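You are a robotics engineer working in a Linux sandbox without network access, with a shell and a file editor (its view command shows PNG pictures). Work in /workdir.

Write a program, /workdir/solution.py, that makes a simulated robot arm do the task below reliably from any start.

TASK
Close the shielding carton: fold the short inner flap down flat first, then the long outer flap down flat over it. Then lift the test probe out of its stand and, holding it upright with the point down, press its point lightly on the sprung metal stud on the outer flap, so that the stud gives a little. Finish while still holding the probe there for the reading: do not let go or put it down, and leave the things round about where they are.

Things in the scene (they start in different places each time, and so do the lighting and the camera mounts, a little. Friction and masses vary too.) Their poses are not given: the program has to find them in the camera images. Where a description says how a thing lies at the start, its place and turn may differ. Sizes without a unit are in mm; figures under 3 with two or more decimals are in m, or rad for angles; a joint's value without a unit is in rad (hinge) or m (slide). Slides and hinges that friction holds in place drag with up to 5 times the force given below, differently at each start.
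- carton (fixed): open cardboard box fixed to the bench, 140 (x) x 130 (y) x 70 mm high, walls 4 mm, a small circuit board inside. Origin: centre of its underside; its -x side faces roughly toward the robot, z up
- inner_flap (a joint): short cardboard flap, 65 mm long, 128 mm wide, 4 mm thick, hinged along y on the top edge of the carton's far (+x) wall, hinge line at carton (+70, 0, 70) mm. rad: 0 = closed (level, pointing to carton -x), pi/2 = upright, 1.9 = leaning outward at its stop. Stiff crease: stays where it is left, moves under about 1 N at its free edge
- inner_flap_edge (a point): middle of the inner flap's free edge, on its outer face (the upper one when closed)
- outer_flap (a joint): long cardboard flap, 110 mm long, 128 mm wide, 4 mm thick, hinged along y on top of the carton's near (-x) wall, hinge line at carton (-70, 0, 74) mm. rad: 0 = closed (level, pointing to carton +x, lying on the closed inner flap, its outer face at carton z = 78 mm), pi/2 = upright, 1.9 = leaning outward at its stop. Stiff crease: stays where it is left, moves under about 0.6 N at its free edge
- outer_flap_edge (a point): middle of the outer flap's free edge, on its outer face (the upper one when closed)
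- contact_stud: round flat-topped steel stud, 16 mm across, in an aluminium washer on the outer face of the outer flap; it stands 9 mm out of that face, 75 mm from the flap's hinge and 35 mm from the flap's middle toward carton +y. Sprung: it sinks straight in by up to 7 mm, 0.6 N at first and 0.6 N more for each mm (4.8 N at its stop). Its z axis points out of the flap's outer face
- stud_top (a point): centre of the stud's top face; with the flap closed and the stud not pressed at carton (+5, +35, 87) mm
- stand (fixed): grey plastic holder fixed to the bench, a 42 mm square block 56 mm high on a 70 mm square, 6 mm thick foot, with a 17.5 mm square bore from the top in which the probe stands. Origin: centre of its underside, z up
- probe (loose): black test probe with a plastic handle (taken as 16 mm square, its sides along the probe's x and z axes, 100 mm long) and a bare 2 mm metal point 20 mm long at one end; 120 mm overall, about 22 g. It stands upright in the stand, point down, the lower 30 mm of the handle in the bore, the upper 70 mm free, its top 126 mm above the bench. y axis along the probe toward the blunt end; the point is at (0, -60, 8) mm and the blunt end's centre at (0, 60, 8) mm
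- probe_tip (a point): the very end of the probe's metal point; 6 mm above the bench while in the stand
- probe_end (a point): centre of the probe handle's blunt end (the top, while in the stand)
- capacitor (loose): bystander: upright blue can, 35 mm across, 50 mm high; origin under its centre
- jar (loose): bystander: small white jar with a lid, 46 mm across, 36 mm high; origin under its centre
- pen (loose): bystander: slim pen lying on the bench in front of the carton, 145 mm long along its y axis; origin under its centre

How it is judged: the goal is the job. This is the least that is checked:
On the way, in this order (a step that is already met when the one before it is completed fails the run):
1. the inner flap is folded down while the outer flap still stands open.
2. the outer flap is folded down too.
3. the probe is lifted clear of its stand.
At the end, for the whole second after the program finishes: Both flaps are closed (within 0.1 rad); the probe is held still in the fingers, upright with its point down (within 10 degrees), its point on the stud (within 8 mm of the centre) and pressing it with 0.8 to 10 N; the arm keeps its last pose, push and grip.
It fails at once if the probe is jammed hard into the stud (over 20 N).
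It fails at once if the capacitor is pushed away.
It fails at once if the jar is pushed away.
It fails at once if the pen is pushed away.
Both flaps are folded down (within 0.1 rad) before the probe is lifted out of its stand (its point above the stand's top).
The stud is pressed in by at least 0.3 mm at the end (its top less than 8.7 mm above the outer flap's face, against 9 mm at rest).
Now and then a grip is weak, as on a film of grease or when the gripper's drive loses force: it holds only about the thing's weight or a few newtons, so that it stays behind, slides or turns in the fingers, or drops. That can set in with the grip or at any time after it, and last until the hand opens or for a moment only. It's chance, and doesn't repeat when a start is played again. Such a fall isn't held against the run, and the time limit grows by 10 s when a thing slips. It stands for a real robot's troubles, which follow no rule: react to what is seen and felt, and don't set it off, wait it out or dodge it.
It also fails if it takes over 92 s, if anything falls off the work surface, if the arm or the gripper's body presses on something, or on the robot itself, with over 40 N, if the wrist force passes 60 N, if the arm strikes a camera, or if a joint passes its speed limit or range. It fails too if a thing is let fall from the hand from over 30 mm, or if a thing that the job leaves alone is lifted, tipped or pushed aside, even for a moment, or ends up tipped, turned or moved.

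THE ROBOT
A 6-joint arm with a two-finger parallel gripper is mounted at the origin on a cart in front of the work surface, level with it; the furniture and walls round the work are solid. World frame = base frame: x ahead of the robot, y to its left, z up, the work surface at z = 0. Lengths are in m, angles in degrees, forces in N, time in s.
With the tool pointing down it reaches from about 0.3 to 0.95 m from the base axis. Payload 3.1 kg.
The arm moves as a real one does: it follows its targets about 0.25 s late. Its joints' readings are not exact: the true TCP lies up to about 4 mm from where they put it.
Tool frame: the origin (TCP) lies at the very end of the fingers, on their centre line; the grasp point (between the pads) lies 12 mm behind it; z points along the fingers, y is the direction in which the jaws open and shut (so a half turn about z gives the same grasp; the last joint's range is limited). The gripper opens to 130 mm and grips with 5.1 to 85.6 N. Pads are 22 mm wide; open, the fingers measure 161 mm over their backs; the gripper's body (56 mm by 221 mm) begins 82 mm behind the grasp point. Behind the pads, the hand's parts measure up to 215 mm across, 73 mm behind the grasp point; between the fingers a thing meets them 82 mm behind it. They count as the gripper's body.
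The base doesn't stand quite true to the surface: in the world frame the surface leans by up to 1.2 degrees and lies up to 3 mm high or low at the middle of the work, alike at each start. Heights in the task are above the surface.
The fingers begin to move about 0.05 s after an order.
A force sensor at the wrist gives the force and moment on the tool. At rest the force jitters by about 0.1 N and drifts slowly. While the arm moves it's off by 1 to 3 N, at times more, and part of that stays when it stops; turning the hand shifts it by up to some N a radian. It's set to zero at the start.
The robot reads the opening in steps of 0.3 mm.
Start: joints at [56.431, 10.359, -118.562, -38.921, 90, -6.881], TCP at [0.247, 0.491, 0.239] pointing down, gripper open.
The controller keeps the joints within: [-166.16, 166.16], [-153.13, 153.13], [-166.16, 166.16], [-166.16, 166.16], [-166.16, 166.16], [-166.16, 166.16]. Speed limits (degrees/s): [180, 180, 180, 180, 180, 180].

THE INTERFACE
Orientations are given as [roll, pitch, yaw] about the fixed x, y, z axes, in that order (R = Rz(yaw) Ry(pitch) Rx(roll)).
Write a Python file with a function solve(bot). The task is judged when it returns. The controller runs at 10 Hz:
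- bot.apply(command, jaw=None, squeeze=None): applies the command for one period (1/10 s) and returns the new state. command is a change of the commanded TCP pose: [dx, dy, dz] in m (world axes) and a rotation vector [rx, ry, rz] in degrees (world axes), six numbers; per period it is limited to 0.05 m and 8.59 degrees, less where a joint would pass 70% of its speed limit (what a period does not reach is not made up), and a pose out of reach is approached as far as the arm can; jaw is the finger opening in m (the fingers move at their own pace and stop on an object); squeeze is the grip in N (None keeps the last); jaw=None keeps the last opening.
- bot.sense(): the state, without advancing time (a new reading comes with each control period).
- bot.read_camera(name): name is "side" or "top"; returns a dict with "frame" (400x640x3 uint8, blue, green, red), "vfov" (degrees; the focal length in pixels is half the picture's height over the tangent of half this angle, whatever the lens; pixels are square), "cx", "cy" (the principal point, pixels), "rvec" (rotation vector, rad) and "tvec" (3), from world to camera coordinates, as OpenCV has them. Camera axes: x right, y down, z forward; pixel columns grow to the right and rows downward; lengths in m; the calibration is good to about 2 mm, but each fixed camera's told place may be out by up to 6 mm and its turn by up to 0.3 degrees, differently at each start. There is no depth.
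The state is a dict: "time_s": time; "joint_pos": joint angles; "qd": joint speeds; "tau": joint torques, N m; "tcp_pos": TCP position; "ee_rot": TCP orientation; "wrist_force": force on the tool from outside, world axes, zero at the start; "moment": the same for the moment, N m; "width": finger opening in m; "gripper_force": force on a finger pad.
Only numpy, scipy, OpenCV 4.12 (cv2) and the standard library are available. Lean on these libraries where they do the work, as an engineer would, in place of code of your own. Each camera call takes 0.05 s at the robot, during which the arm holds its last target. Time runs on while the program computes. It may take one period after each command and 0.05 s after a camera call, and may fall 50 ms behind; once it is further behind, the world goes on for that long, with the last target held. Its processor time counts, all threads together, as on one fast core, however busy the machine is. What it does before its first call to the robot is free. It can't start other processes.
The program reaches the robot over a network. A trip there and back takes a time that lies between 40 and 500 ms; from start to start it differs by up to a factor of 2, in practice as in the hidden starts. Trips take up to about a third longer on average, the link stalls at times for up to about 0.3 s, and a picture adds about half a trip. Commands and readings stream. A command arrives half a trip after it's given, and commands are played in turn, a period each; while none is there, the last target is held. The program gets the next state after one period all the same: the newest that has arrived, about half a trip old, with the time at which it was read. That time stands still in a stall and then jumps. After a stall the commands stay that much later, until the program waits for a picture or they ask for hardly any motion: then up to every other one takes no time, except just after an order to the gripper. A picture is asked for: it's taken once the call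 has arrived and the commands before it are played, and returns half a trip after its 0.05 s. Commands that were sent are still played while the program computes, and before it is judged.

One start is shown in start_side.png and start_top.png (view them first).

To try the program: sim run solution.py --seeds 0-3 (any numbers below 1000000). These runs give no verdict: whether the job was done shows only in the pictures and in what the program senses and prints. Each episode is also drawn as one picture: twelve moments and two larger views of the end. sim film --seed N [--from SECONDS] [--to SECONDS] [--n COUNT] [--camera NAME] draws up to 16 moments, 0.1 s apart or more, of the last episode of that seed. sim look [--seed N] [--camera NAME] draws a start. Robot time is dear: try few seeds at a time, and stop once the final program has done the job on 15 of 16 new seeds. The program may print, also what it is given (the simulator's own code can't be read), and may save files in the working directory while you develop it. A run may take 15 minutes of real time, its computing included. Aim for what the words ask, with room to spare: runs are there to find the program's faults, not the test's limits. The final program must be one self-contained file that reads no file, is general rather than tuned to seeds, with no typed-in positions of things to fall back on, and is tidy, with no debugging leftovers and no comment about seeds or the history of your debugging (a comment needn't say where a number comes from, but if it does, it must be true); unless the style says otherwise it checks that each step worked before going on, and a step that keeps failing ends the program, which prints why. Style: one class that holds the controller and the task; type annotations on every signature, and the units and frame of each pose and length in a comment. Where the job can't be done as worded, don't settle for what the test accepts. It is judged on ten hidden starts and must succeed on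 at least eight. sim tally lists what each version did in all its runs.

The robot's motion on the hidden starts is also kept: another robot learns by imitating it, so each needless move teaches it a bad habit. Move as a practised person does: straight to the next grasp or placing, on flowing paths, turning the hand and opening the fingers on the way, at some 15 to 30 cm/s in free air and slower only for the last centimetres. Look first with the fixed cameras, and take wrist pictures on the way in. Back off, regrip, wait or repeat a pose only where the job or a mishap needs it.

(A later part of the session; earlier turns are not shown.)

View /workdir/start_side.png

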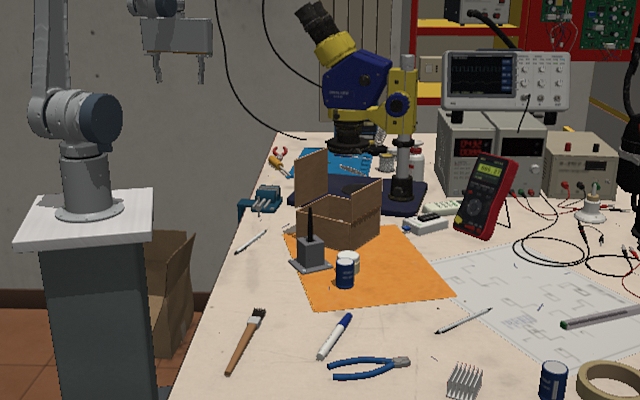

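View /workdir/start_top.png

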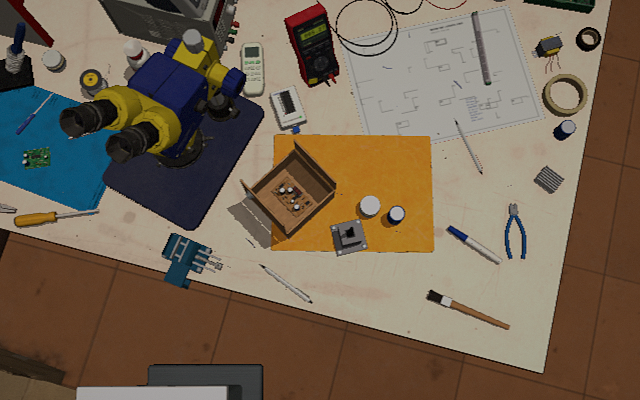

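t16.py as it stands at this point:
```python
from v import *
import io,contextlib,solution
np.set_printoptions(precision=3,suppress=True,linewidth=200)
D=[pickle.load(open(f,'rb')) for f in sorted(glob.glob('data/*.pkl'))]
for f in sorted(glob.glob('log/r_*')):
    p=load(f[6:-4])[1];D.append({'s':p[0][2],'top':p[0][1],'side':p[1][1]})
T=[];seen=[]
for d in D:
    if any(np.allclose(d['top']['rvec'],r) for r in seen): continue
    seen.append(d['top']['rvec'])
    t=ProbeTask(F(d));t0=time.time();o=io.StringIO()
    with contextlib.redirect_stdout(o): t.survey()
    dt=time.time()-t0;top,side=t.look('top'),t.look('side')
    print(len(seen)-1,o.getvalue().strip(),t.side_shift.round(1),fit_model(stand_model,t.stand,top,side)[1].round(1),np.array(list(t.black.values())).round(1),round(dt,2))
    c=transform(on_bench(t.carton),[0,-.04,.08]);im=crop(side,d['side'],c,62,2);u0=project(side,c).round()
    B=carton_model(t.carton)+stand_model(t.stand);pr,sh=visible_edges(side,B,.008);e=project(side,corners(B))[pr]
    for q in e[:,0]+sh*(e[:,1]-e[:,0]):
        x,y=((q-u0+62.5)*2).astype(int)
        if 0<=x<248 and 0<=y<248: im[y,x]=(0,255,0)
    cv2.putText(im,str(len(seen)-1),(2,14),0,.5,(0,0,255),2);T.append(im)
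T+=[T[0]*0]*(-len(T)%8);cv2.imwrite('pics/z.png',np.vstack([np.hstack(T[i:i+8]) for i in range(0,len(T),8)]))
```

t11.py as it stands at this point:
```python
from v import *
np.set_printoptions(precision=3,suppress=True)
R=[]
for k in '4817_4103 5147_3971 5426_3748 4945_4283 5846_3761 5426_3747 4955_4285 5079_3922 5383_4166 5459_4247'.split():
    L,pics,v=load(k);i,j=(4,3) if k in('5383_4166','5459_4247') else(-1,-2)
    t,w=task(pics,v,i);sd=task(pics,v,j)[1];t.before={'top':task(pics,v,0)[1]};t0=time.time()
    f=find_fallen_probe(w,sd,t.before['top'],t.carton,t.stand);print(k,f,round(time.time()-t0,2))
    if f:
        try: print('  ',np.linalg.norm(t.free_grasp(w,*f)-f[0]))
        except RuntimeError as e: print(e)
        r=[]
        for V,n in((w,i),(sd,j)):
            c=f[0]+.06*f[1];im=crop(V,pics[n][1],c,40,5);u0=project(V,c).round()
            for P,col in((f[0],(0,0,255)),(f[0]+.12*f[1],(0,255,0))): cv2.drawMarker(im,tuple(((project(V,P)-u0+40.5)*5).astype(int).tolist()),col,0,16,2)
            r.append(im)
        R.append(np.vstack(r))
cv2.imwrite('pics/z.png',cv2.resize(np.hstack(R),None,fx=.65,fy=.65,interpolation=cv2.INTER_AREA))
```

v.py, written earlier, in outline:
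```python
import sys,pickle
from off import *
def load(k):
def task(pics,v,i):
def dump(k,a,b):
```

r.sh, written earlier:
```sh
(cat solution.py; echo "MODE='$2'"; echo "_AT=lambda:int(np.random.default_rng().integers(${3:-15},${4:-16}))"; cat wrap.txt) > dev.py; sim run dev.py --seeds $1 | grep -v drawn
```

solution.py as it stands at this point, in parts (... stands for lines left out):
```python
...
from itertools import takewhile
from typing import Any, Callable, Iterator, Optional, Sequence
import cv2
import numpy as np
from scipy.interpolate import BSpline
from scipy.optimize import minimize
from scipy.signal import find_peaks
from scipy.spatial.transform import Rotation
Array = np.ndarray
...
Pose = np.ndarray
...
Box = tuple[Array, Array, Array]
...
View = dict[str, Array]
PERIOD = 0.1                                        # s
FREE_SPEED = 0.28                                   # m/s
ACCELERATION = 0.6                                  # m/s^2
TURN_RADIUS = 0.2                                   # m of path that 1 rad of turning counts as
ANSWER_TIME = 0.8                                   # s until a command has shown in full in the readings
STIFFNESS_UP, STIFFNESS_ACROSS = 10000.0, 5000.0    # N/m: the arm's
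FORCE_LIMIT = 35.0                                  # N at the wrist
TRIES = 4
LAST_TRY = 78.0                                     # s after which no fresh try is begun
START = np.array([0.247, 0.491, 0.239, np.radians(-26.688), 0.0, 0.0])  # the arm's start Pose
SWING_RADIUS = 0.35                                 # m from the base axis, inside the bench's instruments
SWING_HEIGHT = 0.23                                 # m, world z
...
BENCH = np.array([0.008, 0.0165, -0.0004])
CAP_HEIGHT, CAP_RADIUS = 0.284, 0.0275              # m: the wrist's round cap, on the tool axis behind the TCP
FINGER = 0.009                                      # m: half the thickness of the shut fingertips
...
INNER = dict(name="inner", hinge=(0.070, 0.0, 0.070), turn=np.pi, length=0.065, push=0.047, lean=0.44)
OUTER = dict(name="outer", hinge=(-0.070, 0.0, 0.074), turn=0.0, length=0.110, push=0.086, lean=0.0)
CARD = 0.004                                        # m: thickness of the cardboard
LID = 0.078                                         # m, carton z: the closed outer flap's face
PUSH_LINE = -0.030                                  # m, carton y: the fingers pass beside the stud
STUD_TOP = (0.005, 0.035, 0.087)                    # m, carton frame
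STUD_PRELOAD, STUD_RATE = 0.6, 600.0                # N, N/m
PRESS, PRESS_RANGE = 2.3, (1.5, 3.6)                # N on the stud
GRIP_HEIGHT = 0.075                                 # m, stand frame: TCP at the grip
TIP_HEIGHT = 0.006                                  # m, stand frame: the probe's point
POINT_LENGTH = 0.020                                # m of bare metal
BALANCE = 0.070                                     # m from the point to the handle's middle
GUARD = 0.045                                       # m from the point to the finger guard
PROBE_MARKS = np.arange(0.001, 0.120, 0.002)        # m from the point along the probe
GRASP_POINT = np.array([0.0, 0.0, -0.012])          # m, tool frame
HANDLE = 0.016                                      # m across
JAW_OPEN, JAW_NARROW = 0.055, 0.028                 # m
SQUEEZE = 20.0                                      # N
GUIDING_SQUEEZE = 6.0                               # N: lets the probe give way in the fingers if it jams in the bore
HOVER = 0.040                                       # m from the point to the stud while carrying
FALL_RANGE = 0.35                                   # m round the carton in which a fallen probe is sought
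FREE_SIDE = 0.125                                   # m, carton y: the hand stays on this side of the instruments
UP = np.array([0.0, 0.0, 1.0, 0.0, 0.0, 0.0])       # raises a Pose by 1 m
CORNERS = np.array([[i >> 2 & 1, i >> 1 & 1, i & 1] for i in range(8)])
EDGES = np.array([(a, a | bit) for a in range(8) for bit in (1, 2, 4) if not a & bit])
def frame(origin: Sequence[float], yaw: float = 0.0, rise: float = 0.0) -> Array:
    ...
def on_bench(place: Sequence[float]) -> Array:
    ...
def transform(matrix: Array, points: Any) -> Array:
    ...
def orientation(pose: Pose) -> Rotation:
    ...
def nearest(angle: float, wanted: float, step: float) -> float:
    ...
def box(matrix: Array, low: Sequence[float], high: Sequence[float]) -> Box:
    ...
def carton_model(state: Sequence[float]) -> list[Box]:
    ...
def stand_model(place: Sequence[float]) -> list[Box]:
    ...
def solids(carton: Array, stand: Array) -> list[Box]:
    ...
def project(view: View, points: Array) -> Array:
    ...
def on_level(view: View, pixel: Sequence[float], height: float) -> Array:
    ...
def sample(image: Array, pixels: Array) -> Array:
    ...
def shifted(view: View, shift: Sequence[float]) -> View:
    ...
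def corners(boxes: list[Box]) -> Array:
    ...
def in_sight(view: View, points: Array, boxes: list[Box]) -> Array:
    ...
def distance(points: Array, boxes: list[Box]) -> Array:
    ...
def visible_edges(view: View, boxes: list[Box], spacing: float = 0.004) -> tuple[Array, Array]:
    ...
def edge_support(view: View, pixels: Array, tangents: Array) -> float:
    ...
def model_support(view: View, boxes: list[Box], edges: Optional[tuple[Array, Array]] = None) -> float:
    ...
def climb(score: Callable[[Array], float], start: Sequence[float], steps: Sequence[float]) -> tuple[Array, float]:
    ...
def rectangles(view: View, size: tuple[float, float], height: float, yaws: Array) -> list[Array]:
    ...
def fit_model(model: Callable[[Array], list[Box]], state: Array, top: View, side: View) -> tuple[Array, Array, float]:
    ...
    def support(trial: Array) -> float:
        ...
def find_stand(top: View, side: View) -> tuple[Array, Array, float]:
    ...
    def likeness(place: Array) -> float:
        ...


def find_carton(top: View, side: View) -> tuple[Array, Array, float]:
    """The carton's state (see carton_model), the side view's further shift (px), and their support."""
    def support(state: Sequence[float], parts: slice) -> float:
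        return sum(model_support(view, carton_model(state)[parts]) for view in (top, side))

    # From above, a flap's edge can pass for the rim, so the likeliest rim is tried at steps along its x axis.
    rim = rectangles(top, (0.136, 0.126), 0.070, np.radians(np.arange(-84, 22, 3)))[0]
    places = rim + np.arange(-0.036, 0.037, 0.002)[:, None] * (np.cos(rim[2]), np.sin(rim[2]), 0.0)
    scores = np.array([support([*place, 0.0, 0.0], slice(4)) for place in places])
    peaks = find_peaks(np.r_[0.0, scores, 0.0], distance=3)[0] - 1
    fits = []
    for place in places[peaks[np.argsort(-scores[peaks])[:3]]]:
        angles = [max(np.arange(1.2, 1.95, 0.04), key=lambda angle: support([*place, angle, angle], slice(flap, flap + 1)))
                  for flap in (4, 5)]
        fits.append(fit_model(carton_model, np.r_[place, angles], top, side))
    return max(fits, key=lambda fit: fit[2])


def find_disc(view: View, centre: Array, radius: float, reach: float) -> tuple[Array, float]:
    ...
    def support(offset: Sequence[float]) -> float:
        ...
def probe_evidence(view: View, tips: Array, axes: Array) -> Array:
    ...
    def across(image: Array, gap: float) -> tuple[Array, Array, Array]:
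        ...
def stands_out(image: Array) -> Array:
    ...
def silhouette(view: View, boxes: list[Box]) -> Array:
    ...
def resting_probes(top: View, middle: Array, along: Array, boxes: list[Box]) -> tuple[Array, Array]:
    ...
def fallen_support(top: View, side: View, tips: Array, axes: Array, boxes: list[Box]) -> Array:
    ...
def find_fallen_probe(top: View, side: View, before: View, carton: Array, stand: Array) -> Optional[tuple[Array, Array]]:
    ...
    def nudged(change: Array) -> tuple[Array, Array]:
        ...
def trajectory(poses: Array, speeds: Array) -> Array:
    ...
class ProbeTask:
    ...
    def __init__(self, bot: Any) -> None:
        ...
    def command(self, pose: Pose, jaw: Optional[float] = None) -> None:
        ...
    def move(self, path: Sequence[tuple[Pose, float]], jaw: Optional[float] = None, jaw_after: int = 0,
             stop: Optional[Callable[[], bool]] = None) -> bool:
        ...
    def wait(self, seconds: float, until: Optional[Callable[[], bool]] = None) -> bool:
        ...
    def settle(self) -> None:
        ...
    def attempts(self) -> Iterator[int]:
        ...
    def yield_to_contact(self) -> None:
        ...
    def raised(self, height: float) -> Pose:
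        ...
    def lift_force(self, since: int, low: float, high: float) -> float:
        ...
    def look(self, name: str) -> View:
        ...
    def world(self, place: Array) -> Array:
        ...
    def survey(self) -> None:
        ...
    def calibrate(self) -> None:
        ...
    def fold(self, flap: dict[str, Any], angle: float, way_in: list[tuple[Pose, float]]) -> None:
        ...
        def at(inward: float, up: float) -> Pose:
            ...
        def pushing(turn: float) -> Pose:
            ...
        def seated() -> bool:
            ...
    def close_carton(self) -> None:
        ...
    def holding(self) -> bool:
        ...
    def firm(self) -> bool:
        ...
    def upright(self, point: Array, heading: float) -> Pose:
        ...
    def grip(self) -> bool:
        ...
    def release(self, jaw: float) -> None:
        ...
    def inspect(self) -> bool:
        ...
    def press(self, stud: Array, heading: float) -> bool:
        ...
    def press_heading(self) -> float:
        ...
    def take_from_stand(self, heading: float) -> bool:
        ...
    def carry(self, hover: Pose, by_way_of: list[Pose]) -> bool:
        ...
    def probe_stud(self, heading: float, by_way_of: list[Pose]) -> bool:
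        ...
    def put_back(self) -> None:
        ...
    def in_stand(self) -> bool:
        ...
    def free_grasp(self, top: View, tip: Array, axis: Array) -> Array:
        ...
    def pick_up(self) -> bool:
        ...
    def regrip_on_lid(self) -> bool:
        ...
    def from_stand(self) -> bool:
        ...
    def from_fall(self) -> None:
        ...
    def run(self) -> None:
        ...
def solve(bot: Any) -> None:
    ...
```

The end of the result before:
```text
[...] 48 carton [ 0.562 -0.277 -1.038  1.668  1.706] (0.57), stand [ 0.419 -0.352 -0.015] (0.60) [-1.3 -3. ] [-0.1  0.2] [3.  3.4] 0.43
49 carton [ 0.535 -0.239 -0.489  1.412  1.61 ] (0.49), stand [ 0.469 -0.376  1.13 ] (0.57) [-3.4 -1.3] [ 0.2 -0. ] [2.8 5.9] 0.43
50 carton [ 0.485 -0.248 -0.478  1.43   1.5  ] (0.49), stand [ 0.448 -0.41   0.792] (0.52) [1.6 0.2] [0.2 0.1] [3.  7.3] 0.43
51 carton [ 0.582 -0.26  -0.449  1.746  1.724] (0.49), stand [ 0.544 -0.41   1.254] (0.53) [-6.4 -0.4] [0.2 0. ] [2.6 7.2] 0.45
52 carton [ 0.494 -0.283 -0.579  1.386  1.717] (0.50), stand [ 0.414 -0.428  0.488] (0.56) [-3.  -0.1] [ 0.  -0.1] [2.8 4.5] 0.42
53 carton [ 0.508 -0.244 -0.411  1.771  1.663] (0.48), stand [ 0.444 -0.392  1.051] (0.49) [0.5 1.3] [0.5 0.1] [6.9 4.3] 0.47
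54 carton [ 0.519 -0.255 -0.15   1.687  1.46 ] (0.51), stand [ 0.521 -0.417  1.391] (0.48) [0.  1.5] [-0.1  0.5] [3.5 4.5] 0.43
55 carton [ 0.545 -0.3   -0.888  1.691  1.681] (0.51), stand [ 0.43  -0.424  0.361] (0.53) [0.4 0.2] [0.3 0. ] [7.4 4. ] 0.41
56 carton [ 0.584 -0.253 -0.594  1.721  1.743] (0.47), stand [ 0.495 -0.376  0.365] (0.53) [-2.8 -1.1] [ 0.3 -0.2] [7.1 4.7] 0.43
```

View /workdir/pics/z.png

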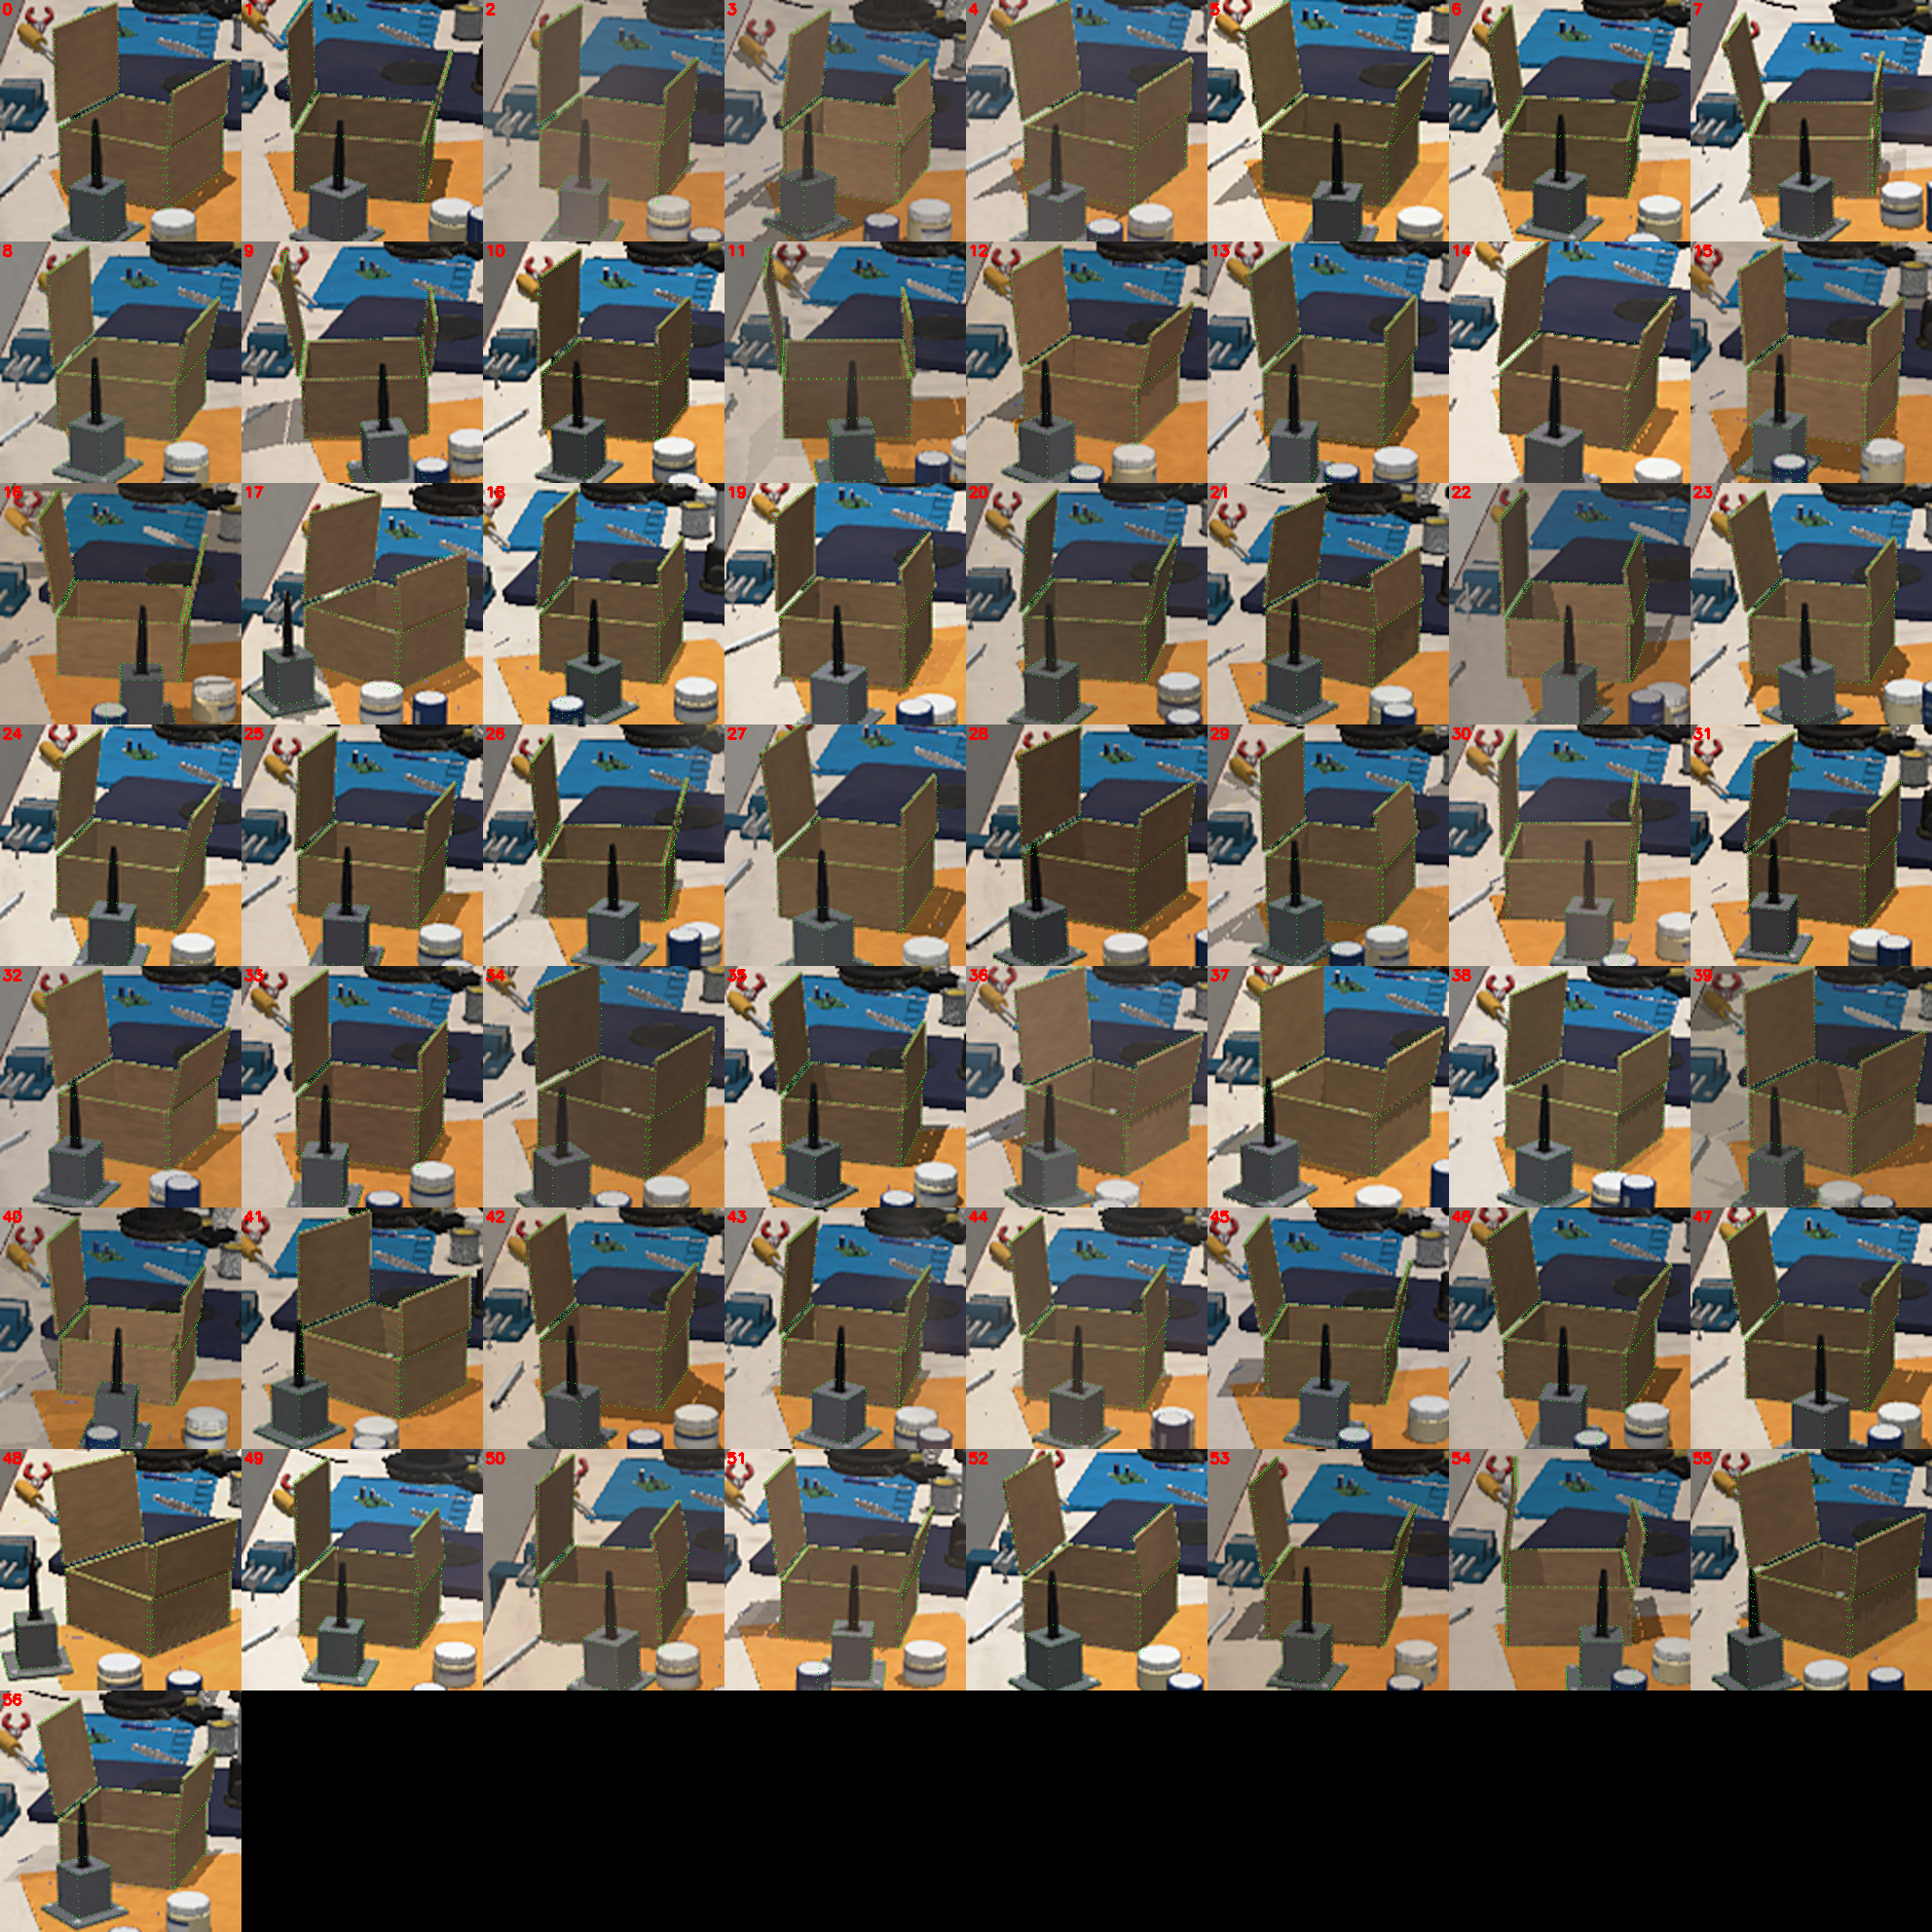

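```bash
cd /workdir; python3 - <<'E'
s=open('solution.py').read()
a=s.index('    # From above, a flap');b=s.index('    fits = []\n    for place in places[peaks')
s=s[:a]+'''    # From above, a flap's edge or a wall's foot can pass for the rim, so places round the likeliest rim are tried.
    rim = rectangles(top, (0.136, 0.126), 0.070, np.radians(np.arange(-84, 22, 3)))[0]
    rows = [[rim + transform(frame((0, 0, 0), rim[2]), (x, y, 0)) for y in (-0.006, -0.003, 0.0, 0.003, 0.006)]
            for x in np.arange(-0.036, 0.037, 0.002)]
    table = np.array([[support([*place, 0.0, 0.0], slice(4)) for place in row] for row in rows])
    places, scores = np.array(rows)[np.arange(len(rows)), table.argmax(axis=1)], table.max(axis=1)
    peaks = find_peaks(np.r_[0.0, scores, 0.0], distance=3)[0] - 1
'''+s[b:]
open('solution.py','w').write(s)
t=open('t11.py').read()
t=t.replace("    t,w=task","    u=ProbeTask(F({'s':pics[0][2],'top':pics[0][1],'side':pics[1][1]}));u.survey();v.update(carton=u.carton,stand=u.stand,side_shift=u.side_shift)\n    t,w=task")
open('t11.py','w').write(t)
E
python3 t16.py | awk '{print $0}' | grep -oE "\(0\.[0-9]+\), |[0-9.]+$" | tr '\n' ' '; python3 t11.py | grep -v ^carton
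```

View /workdir/pics/z.png

```text
(0.47),  0.68 (0.54),  0.65 (0.46),  0.64 (0.46),  0.6 (0.44),  0.66 (0.48),  0.6 (0.52),  0.59 (0.52),  0.64 (0.50),  0.64 (0.52),  0.64 (0.53),  0.62 (0.44),  0.64 (0.49),  0.63 (0.51),  0.69 (0.53),  0.65 (0.46),  0.72 (0.44),  0.68 (0.47),  0.67 (0.50),  0.63 (0.55),  0.65 (0.50),  0.67 (0.49),  0.65 (0.48),  0.64 (0.50),  0.63 (0.51),  0.64 (0.52),  0.65 (0.53),  0.63 (0.46),  0.66 (0.47),  0.66 (0.46),  0.69 (0.51),  0.68 (0.50),  0.62 (0.49),  0.65 (0.50),  0.63 (0.50),  0.64 (0.50),  0.66 (0.48),  0.65 (0.50),  0.63 (0.52),  0.65 (0.48),  0.62 (0.46),  0.64 (0.52),  0.66 (0.45),  0.62 (0.51),  0.65 (0.48),  0.67 (0.48),  0.64 (0.48),  0.65 (0.50),  0.65 (0.57),  0.66 (0.49),  0.64 (0.49),  0.68 (0.49),  0.64 (0.50),  0.64 (0.48),  0.62 (0.51),  0.67 (0.51),  0.65 (0.47),  0.63 4817_4103 None 0.26
5147_3971 (array([ 0.384, -0.395,  0.004]), array([0.017, 1.   , 0.017])) 0.57
   0.06999999999999995
5426_3748 (array([ 0.464, -0.343,  0.009]), array([ 0.874, -0.485, -0.001])) 0.41
   0.06999999999999997
4945_4283 (array([ 0.454, -0.386,  0.008]), array([-0.899,  0.438, -0.   ])) 0.23
   0.06999999999999999
5846_3761 None 0.35
5426_3747 (array([ 0.588, -0.349,  0.007]), array([0.487, 0.873, 0.018])) 0.89
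the probe fell where the fingers have no room to take it
4955_4285 (array([ 0.394, -0.372,  0.083]), array([0.437, 0.899, 0.018])) 0.23
   0.06999999999999999
5079_3922 (array([ 0.46 , -0.361,  0.005]), array([0.283, 0.473, 0.835])) 0.59
   0.06999999999999999
5383_4166 (array([ 0.522, -0.423,  0.057]), array([-0.126,  0.968,  0.219])) 0.28
   0.06999999999999998
5459_4247 (array([ 0.468, -0.398,  0.005]), array([ 0.941, -0.338,  0.002])) 0.4
   0.09
```

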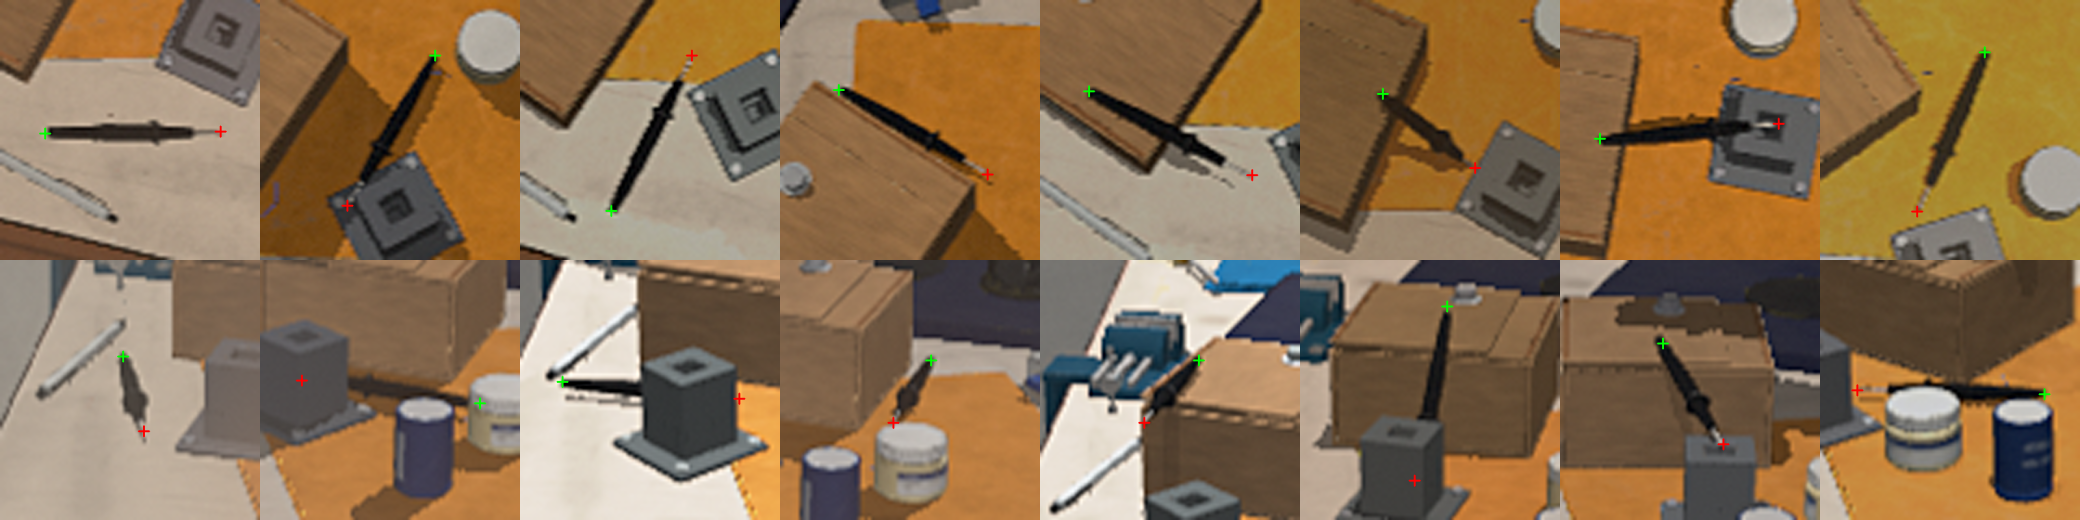

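```bash
cd /workdir; F='grep -v -E carton.\[|flap.closed|printed|camera'; bash r.sh 14,16,17 drop 15 19 | $F;  bash r.sh 18-19 drop 32 44 | $F; bash r.sh 20-21 slide 16 30 | $F
```

```text
seed 14: ran (31.62 s, 0.75 s of it while the program computed)
  peaks (forces smoothed over 0.04 s; joint_speed as a share of its limit): {'wrist_N': 15.33, 'joint_speed': 0.31}
    grip: 16.3 mm, 20.0 N, +0.4 N sideways
    EMULATED DROP 15
    grip: 16.3 mm, 20.0 N, +0.3 N sideways
    probe in the fingers: slid -22 mm, turned +0 deg (4.7)
    0.6 N on the stud, 2.8 mm down
    1.2 N on the stud, 5.7 mm down
    1.7 N on the stud, 7.5 mm down
    done: the probe is held on the stud
    log 5189_4166 t=29.3
seed 16: ran (43.02 s, 1.02 s of it while the program computed)
  peaks (forces smoothed over 0.04 s; joint_speed as a share of its limit): {'wrist_N': 15.77, 'joint_speed': 0.35}
    grip: 16.3 mm, 19.9 N, -0.6 N sideways
    EMULATED DROP 16
    the probe has fallen
    the probe lies at [ 0.488 -0.339  0.006], sloping 0 deg
    grip: 16.3 mm, 20.0 N, +0.2 N sideways
    grip: 16.3 mm, 20.0 N, -0.1 N sideways
    probe in the fingers: slid +0 mm, turned +0 deg (11.0)
    2.1 N on the stud, 2.8 mm down
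    done: the probe is held on the stud
    log 5701_4322 t=41.0
seed 17: ran (48.92 s, 1.3 s of it while the program computed)
  peaks (forces smoothed over 0.04 s; joint_speed as a share of its limit): {'wrist_N': 11.69, 'joint_speed': 0.37}
    grip: 16.3 mm, 20.0 N, -0.6 N sideways
    EMULATED DROP 18
    the probe has fallen
    the probe lies at [ 0.537 -0.371  0.009], sloping -0 deg
    grip: 16.3 mm, 20.0 N, -0.0 N sideways
    grip: 16.3 mm, 20.0 N, +0.2 N sideways
    probe in the fingers: slid +0 mm, turned +0 deg (14.9)
    4.0 N on the stud, 2.8 mm down
    1.7 N on the stud, 0.0 mm down
    done: the probe is held on the stud
    log 5077_3923 t=46.4
3 run
seed 18: ran (52.44 s, 0.98 s of it while the program computed)
  peaks (forces smoothed over 0.04 s; joint_speed as a share of its limit): {'wrist_N': 9.61, 'joint_speed': 0.35}
    grip: 16.3 mm, 20.0 N, -0.3 N sideways
    probe in the fingers: slid +0 mm, turned +0 deg (13.3)
    EMULATED DROP 36
    the probe has fallen
    grip: 21.1 mm, 17.5 N, -1.2 N sideways
    the probe lies at [ 0.484 -0.286  0.085], sloping -1 deg
    grip: 16.3 mm, 20.0 N, -2.5 N sideways
    grip: 16.3 mm, 20.0 N, -0.6 N sideways
    probe in the fingers: slid +2 mm, turned +0 deg (14.8)
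    6.1 N on the stud, 2.8 mm down
    1.6 N on the stud, -0.2 mm down
    done: the probe is held on the stud
    log 5271_4352 t=50.5
seed 19: ran (38.08 s, 0.68 s of it while the program computed)
  peaks (forces smoothed over 0.04 s; joint_speed as a share of its limit): {'wrist_N': 12.99, 'joint_speed': 0.33}
    grip: 16.3 mm, 19.9 N, -1.2 N sideways
    probe in the fingers: slid +0 mm, turned +0 deg (14.2)
    EMULATED DROP 39
    probe in the fingers: slid +0 mm, turned +0 deg (12.6)
    the grip did not hold: taking the probe afresh
    grip: 16.3 mm, 20.0 N, +0.1 N sideways
    the grip did not hold: taking the probe afresh
    grip: 16.3 mm, 20.0 N, +0.2 N sideways
    probe in the fingers: slid -30 mm, turned +0 deg (3.5)
    4.1 N on the stud, 2.8 mm down
    1.7 N on the stud, -0.1 mm down
    done: the probe is held on the stud
    log 5108_4446 t=36.0
2 run
seed 20: ran (27.3 s, 0.91 s of it while the program computed)
  peaks (forces smoothed over 0.04 s; joint_speed as a share of its limit): {'wrist_N': 13.13, 'joint_speed': 0.31}
    grip: 16.3 mm, 20.0 N, -0.1 N sideways
    EMULATED SLIDE 28
    probe in the fingers: slid +8 mm, turned +0 deg (12.2)
    probe in the fingers: slid +2 mm, turned +12 deg (7.3)
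    the probe has fallen
    stopped: the probe fell where the fingers have no room to take it
    log 5466_3866 t=25.3
seed 21: ran (66.18 s, 1.12 s of it while the program computed)
  peaks (forces smoothed over 0.04 s; joint_speed as a share of its limit): {'wrist_N': 16.84, 'joint_speed': 0.36}
    grip: 16.3 mm, 19.8 N, +0.7 N sideways
    EMULATED SLIDE 22
    probe in the fingers: slid +44 mm, turned -3 deg (21.9)
    0.1 N on the stud, 2.8 mm down
    -0.0 N on the stud, 5.8 mm down
    5.6 N on the stud, 8.8 mm down
    6.1 N on the stud, 5.8 mm down
    probe in the fingers: slid -2 mm, turned +0 deg (23.8)
    the grip did not hold: taking the probe afresh
    grip: 0.6 mm, 0.0 N, +0.2 N sideways
    the probe has fallen
    the probe lies at [ 0.405 -0.515  0.006], sloping -1 deg
    grip: 16.3 mm, 20.0 N, -0.7 N sideways
    grip: 16.3 mm, 20.0 N, -0.2 N sideways
    probe in the fingers: slid +2 mm, turned +0 deg (14.4)
    6.1 N on the stud, 2.8 mm down
    2.3 N on the stud, -0.2 mm down
    done: the probe is held on the stud
    log 5604_4409 t=63.8
2 run
```

```bash
cd /workdir; cat > t18.py <<'E'
from v import *
R=[]
for k in sys.argv[1:]:
    L,pics,v=load(k);r=[]
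    print(k,' '.join('%.1f:%.0f/%.0f'%(s['time_s'],s['width']*1e3,s['gripper_force']) for i,(c,j,s) in enumerate(L) if s['time_s']>14 and (abs(s['gripper_force']-L[i-1][2]['gripper_force'])>2)))
    for i,p in enumerate(pics):
        if i<3 or p[0]!='side': continue
        t,w=task(pics,v,i);im=crop(w,p[1],t.state['tcp_pos']-[0,0,.05],45,4);cv2.putText(im,'%.1f'%p[2]['time_s'],(4,20),0,.7,(0,0,255),2);r.append(im)
    r=r[:5];R.append(np.hstack(r+[r[0]*0]*(5-len(r))))
cv2.imwrite('pics/z.png',cv2.convertScaleAbs(np.vstack(R),alpha=1.3))
E
python3 t18.py 5189_4166 5108_4446 5466_3866 5604_4409
```

View /workdir/pics/z.png

```text
5189_4166 14.8:16/20 16.8:24/0 20.6:16/20
5108_4446 14.7:16/20 19.2:20/0 19.7:17/19 23.2:18/6 24.9:20/0 26.1:16/20 26.4:16/8 26.5:17/3 26.7:16/6 27.7:23/0 28.7:16/20
5466_3866 15.0:1/5 15.3:1/1 17.6:16/20 20.9:17/0
5604_4409 14.2:1/6 14.6:1/1 17.0:16/20 19.6:17/6 19.7:16/21 31.7:17/0 31.8:17/6 33.5:20/0 47.2:16/20 51.6:23/0 54.2:16/20
```

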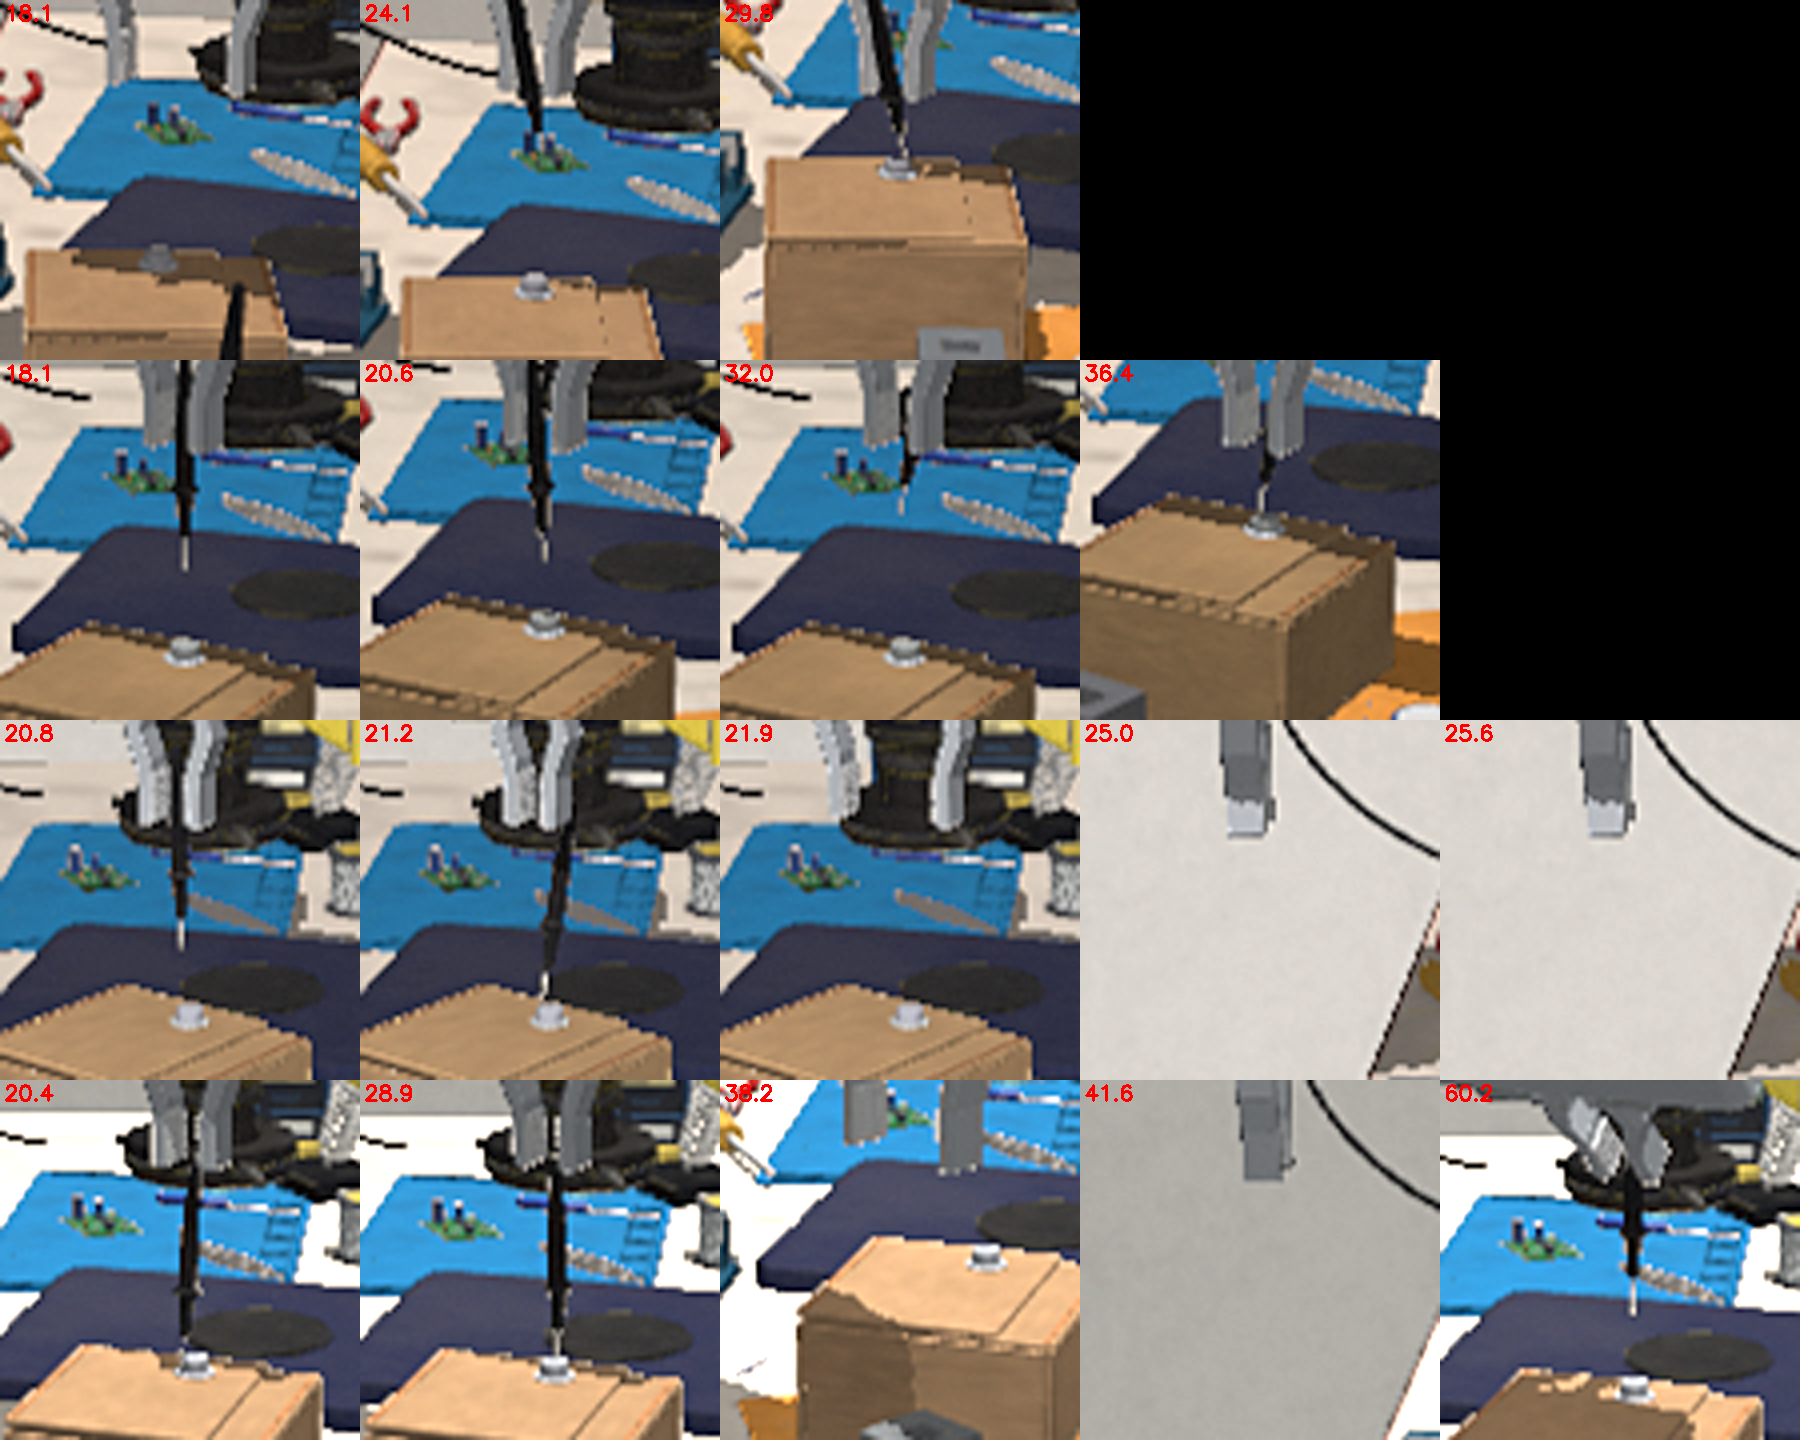

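```bash
cd /workdir; python3 -c "
from v import *
dump('5271_4352',46.9,51);print();dump('5147_3972',20.6,23)"
```

```text
47.00 [ 546.9 -257.8  203.8] [ 547.  -257.8  207. ] [ 6.2 -1.6  0.8] 16.3 20.0 
47.09 [ 546.9 -257.8  196.2] [ 547.  -257.6  206.7] [ 5.9 -1.6  0.7] 16.3 20.0 
47.19 [ 546.9 -257.8  188.6] [ 547.  -257.6  206.2] [ 6.1 -1.6  0.8] 16.3 20.0 
47.29 [ 546.9 -257.8  181.7] [ 547.1 -257.6  204.3] [ 5.5 -1.6  1.2] 16.3 20.0 
47.38 [ 546.9 -257.8  176.2] [ 547.1 -257.5  200.4] [ 6.1 -1.6  1.1] 16.3 20.0 
47.50 [ 546.9 -257.8  172.6] [ 547.  -257.5  193.5] [ 6.4 -2.   0.6] 16.3 20.0 
47.59 [ 546.9 -257.8  170. ] [ 546.9 -257.4  187.7] [ 5.7 -1.8  0.9] 16.3 20.0 
47.69 [ 546.9 -257.8  168. ] [ 546.9 -257.4  181.9] [ 6.2 -1.8  0.6] 16.3 20.0 
47.79 [ 546.9 -257.8  166.4] [ 546.9 -257.4  177.1] [ 6.3 -2.1  0.5] 16.3 20.0 
47.88 [ 546.9 -257.8  165. ] [ 547.  -257.4  173.6] [ 6.  -1.6  0.9] 16.3 20.0 
47.99 [ 546.9 -257.8  163.9] [ 547.  -257.4  170.5] [ 6.2 -1.8  0.9] 16.3 20.0 
48.10 [ 546.9 -257.8  163.9] [ 547.  -257.4  168.2] [ 5.9 -1.7  0.9] 16.3 20.0 
48.18 [ 546.9 -257.8  163.9] [ 547.1 -257.5  166.9] [ 5.9 -1.7  2. ] 16.3 20.0 
48.29 [ 546.9 -257.8  163.9] [ 547.2 -257.5  165.5] [ 5.7 -1.5  2.5] 16.3 20.0 
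48.39 [ 546.9 -257.8  163.9] [ 547.2 -257.5  164.7] [ 5.5 -1.3  3.7] 16.3 20.0 
48.49 [ 546.9 -257.8  163.9] [ 547.4 -257.5  164.6] [ 5.  -1.2  5.5] 16.3 20.0 
48.59 [ 546.9 -257.8  163.9] [ 547.4 -257.5  164.5] [ 4.9 -1.1  6.3] 16.3 20.0 
48.68 [ 546.9 -257.8  163.9] [ 547.4 -257.6  164.4] [ 4.8 -1.4  6.8] 16.3 20.0 
48.80 [ 546.9 -257.8  163.9] [ 547.4 -257.6  164.4] [ 4.9 -1.5  6.8] 16.3 20.0 
48.88 [ 546.9 -257.8  163.9] [ 547.4 -257.6  164.4] [ 4.7 -1.3  6.7] 16.3 20.0 
49.00 [ 546.9 -257.8  163.9] [ 547.4 -257.6  164.4] [ 4.7 -1.3  7. ] 16.3 20.0 
49.09 [ 546.9 -257.8  163.9] [ 547.4 -257.6  164.4] [ 5.  -1.   6.8] 16.3 20.0 
49.18 [ 546.9 -257.8  164.9] [ 547.4 -257.6  164.4] [ 4.8 -1.   6.5] 16.3 20.0 
49.29 [ 546.9 -257.8  166. ] [ 547.4 -257.6  164.4] [ 4.8 -1.1  6.8] 16.3 20.0 
49.40 [ 546.9 -257.8  166.9] [ 547.4 -257.6  164.4] [ 4.6 -1.2  6.6] 16.3 20.0 
49.49 [ 546.9 -257.8  166.9] [ 547.4 -257.6  164.4] [ 4.7 -0.9  6.9] 16.3 20.0 
49.60 [ 546.9 -257.8  166.9] [ 547.4 -257.6  164.4] [ 4.7 -1.   7.1] 16.3 20.0 
49.69 [ 546.9 -257.8  166.9] [ 547.3 -257.4  164.4] [ 5.4 -2.   5.5] 16.3 20.0 
49.78 [ 546.9 -257.8  166.9] [ 546.9 -257.2  164.6] [ 5.8 -1.8  4.5] 16.3 20.0 
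49.81 [ 546.9 -257.8  166.9] [ 546.8 -257.1  164.6] [ 6.8 -2.5  3.8] 16.3 20.0 
49.99 [ 546.9 -257.8  166.9] [ 546.4 -256.8  165.1] [ 6.6 -1.9  2.7] 16.3 20.0 
50.07 [ 546.9 -257.8  166.9] [ 546.3 -256.8  165.3] [ 6.4 -1.7  2.7] 16.3 20.0 
50.19 [ 546.9 -257.8  166.9] [ 546.5 -257.   165.7] [ 6.1 -1.3  2.3] 16.3 20.0 
50.30 [ 546.9 -257.8  166.9] [ 546.6 -257.2  166. ] [ 6.2 -1.5  2.4] 16.3 20.0 
50.38 [ 546.9 -257.8  166.9] [ 546.7 -257.3  166.1] [ 6.1 -0.9  2.3] 16.3 20.0 
50.48 [ 546.9 -257.8  166.9] [ 546.7 -257.3  166.2] [ 6.  -1.4  2.2] 16.3 20.0  side top

20.82 [ 533.2 -219.7  193.3] [ 533.2 -219.5  195.9] [ 0.1  0.5 -0.1] 16.3 19.8 
20.88 [ 533.2 -219.7  185.7] [ 533.2 -219.4  195.8] [ 0.1  0.3 -0.1] 16.3 19.8 
20.95 [ 533.2 -219.7  178.1] [ 533.2 -219.4  195.8] [ 0.1  0.8 -0.4] 16.3 19.8 
21.12 [ 533.2 -219.7  171.2] [ 533.3 -219.4  195.6] [ 0.2  0.4 -0.1] 16.3 19.8 
21.19 [ 533.2 -219.7  165.7] [ 533.3 -219.4  194.8] [0.2 0.5 0.1] 16.3 19.8 
21.29 [ 533.2 -219.7  162.1] [ 533.4 -219.4  191.6] [0.4 0.6 0.3] 16.3 19.8 
21.38 [ 533.2 -219.7  159.5] [ 533.3 -219.3  187.1] [ 0.1  0.3 -0. ] 16.3 19.8 
21.49 [ 533.2 -219.7  157.5] [ 533.2 -219.3  179.7] [ 0.6  0.9 -0.6] 16.3 19.8 
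21.61 [ 533.2 -219.7  155.9] [ 533.2 -219.3  172.5] [-0.1  0.9 -0.5] 16.3 19.8 
21.68 [ 533.2 -219.7  154.5] [ 533.2 -219.3  168.9] [ 0.2  0.9 -0.5] 16.3 19.8 
21.80 [ 533.2 -219.7  153.4] [ 533.2 -219.3  164.2] [ 0.4  0.6 -0.6] 16.3 19.8 
21.88 [ 533.2 -219.7  153.4] [ 533.3 -219.3  161.8] [ 0.1  0.3 -0.3] 16.3 19.8 
22.01 [ 533.2 -219.7  153.4] [ 533.3 -219.3  158.8] [ 0.5  0.3 -0.6] 16.3 19.8 
22.10 [ 533.2 -219.7  153.4] [ 533.3 -219.3  157. ] [ 0.1  0.5 -0.3] 16.3 19.8 
22.20 [ 533.2 -219.7  153.4] [ 533.3 -219.3  155.4] [0.  0.4 0.2] 16.3 19.8 
22.26 [ 533.2 -219.7  153.4] [ 533.4 -219.4  154.8] [0.3 0.7 0.8] 16.3 19.8 
22.42 [ 533.2 -219.7  153.4] [ 533.4 -219.4  153.7] [0.1 0.8 1.5] 16.3 19.8 
22.48 [ 533.2 -219.7  153.4] [ 533.4 -219.4  153.5] [0.1 0.8 1.4] 16.3 19.8 
22.60 [ 533.2 -219.7  153.4] [ 533.4 -219.4  153.3] [-0.   1.   1.8] 16.3 19.8 
22.72 [ 533.2 -219.7  153.4] [ 533.4 -219.4  153.2] [-0.1  1.   2. ] 16.3 19.8 
22.82 [ 533.2 -219.7  153.4] [ 533.3 -219.4  153.1] [0.1 0.7 1.7] 16.3 19.8 
22.92 [ 533.2 -219.7  153.4] [ 533.3 -219.4  153.1] [0.  0.6 1.7] 16.3 19.8  side top
```

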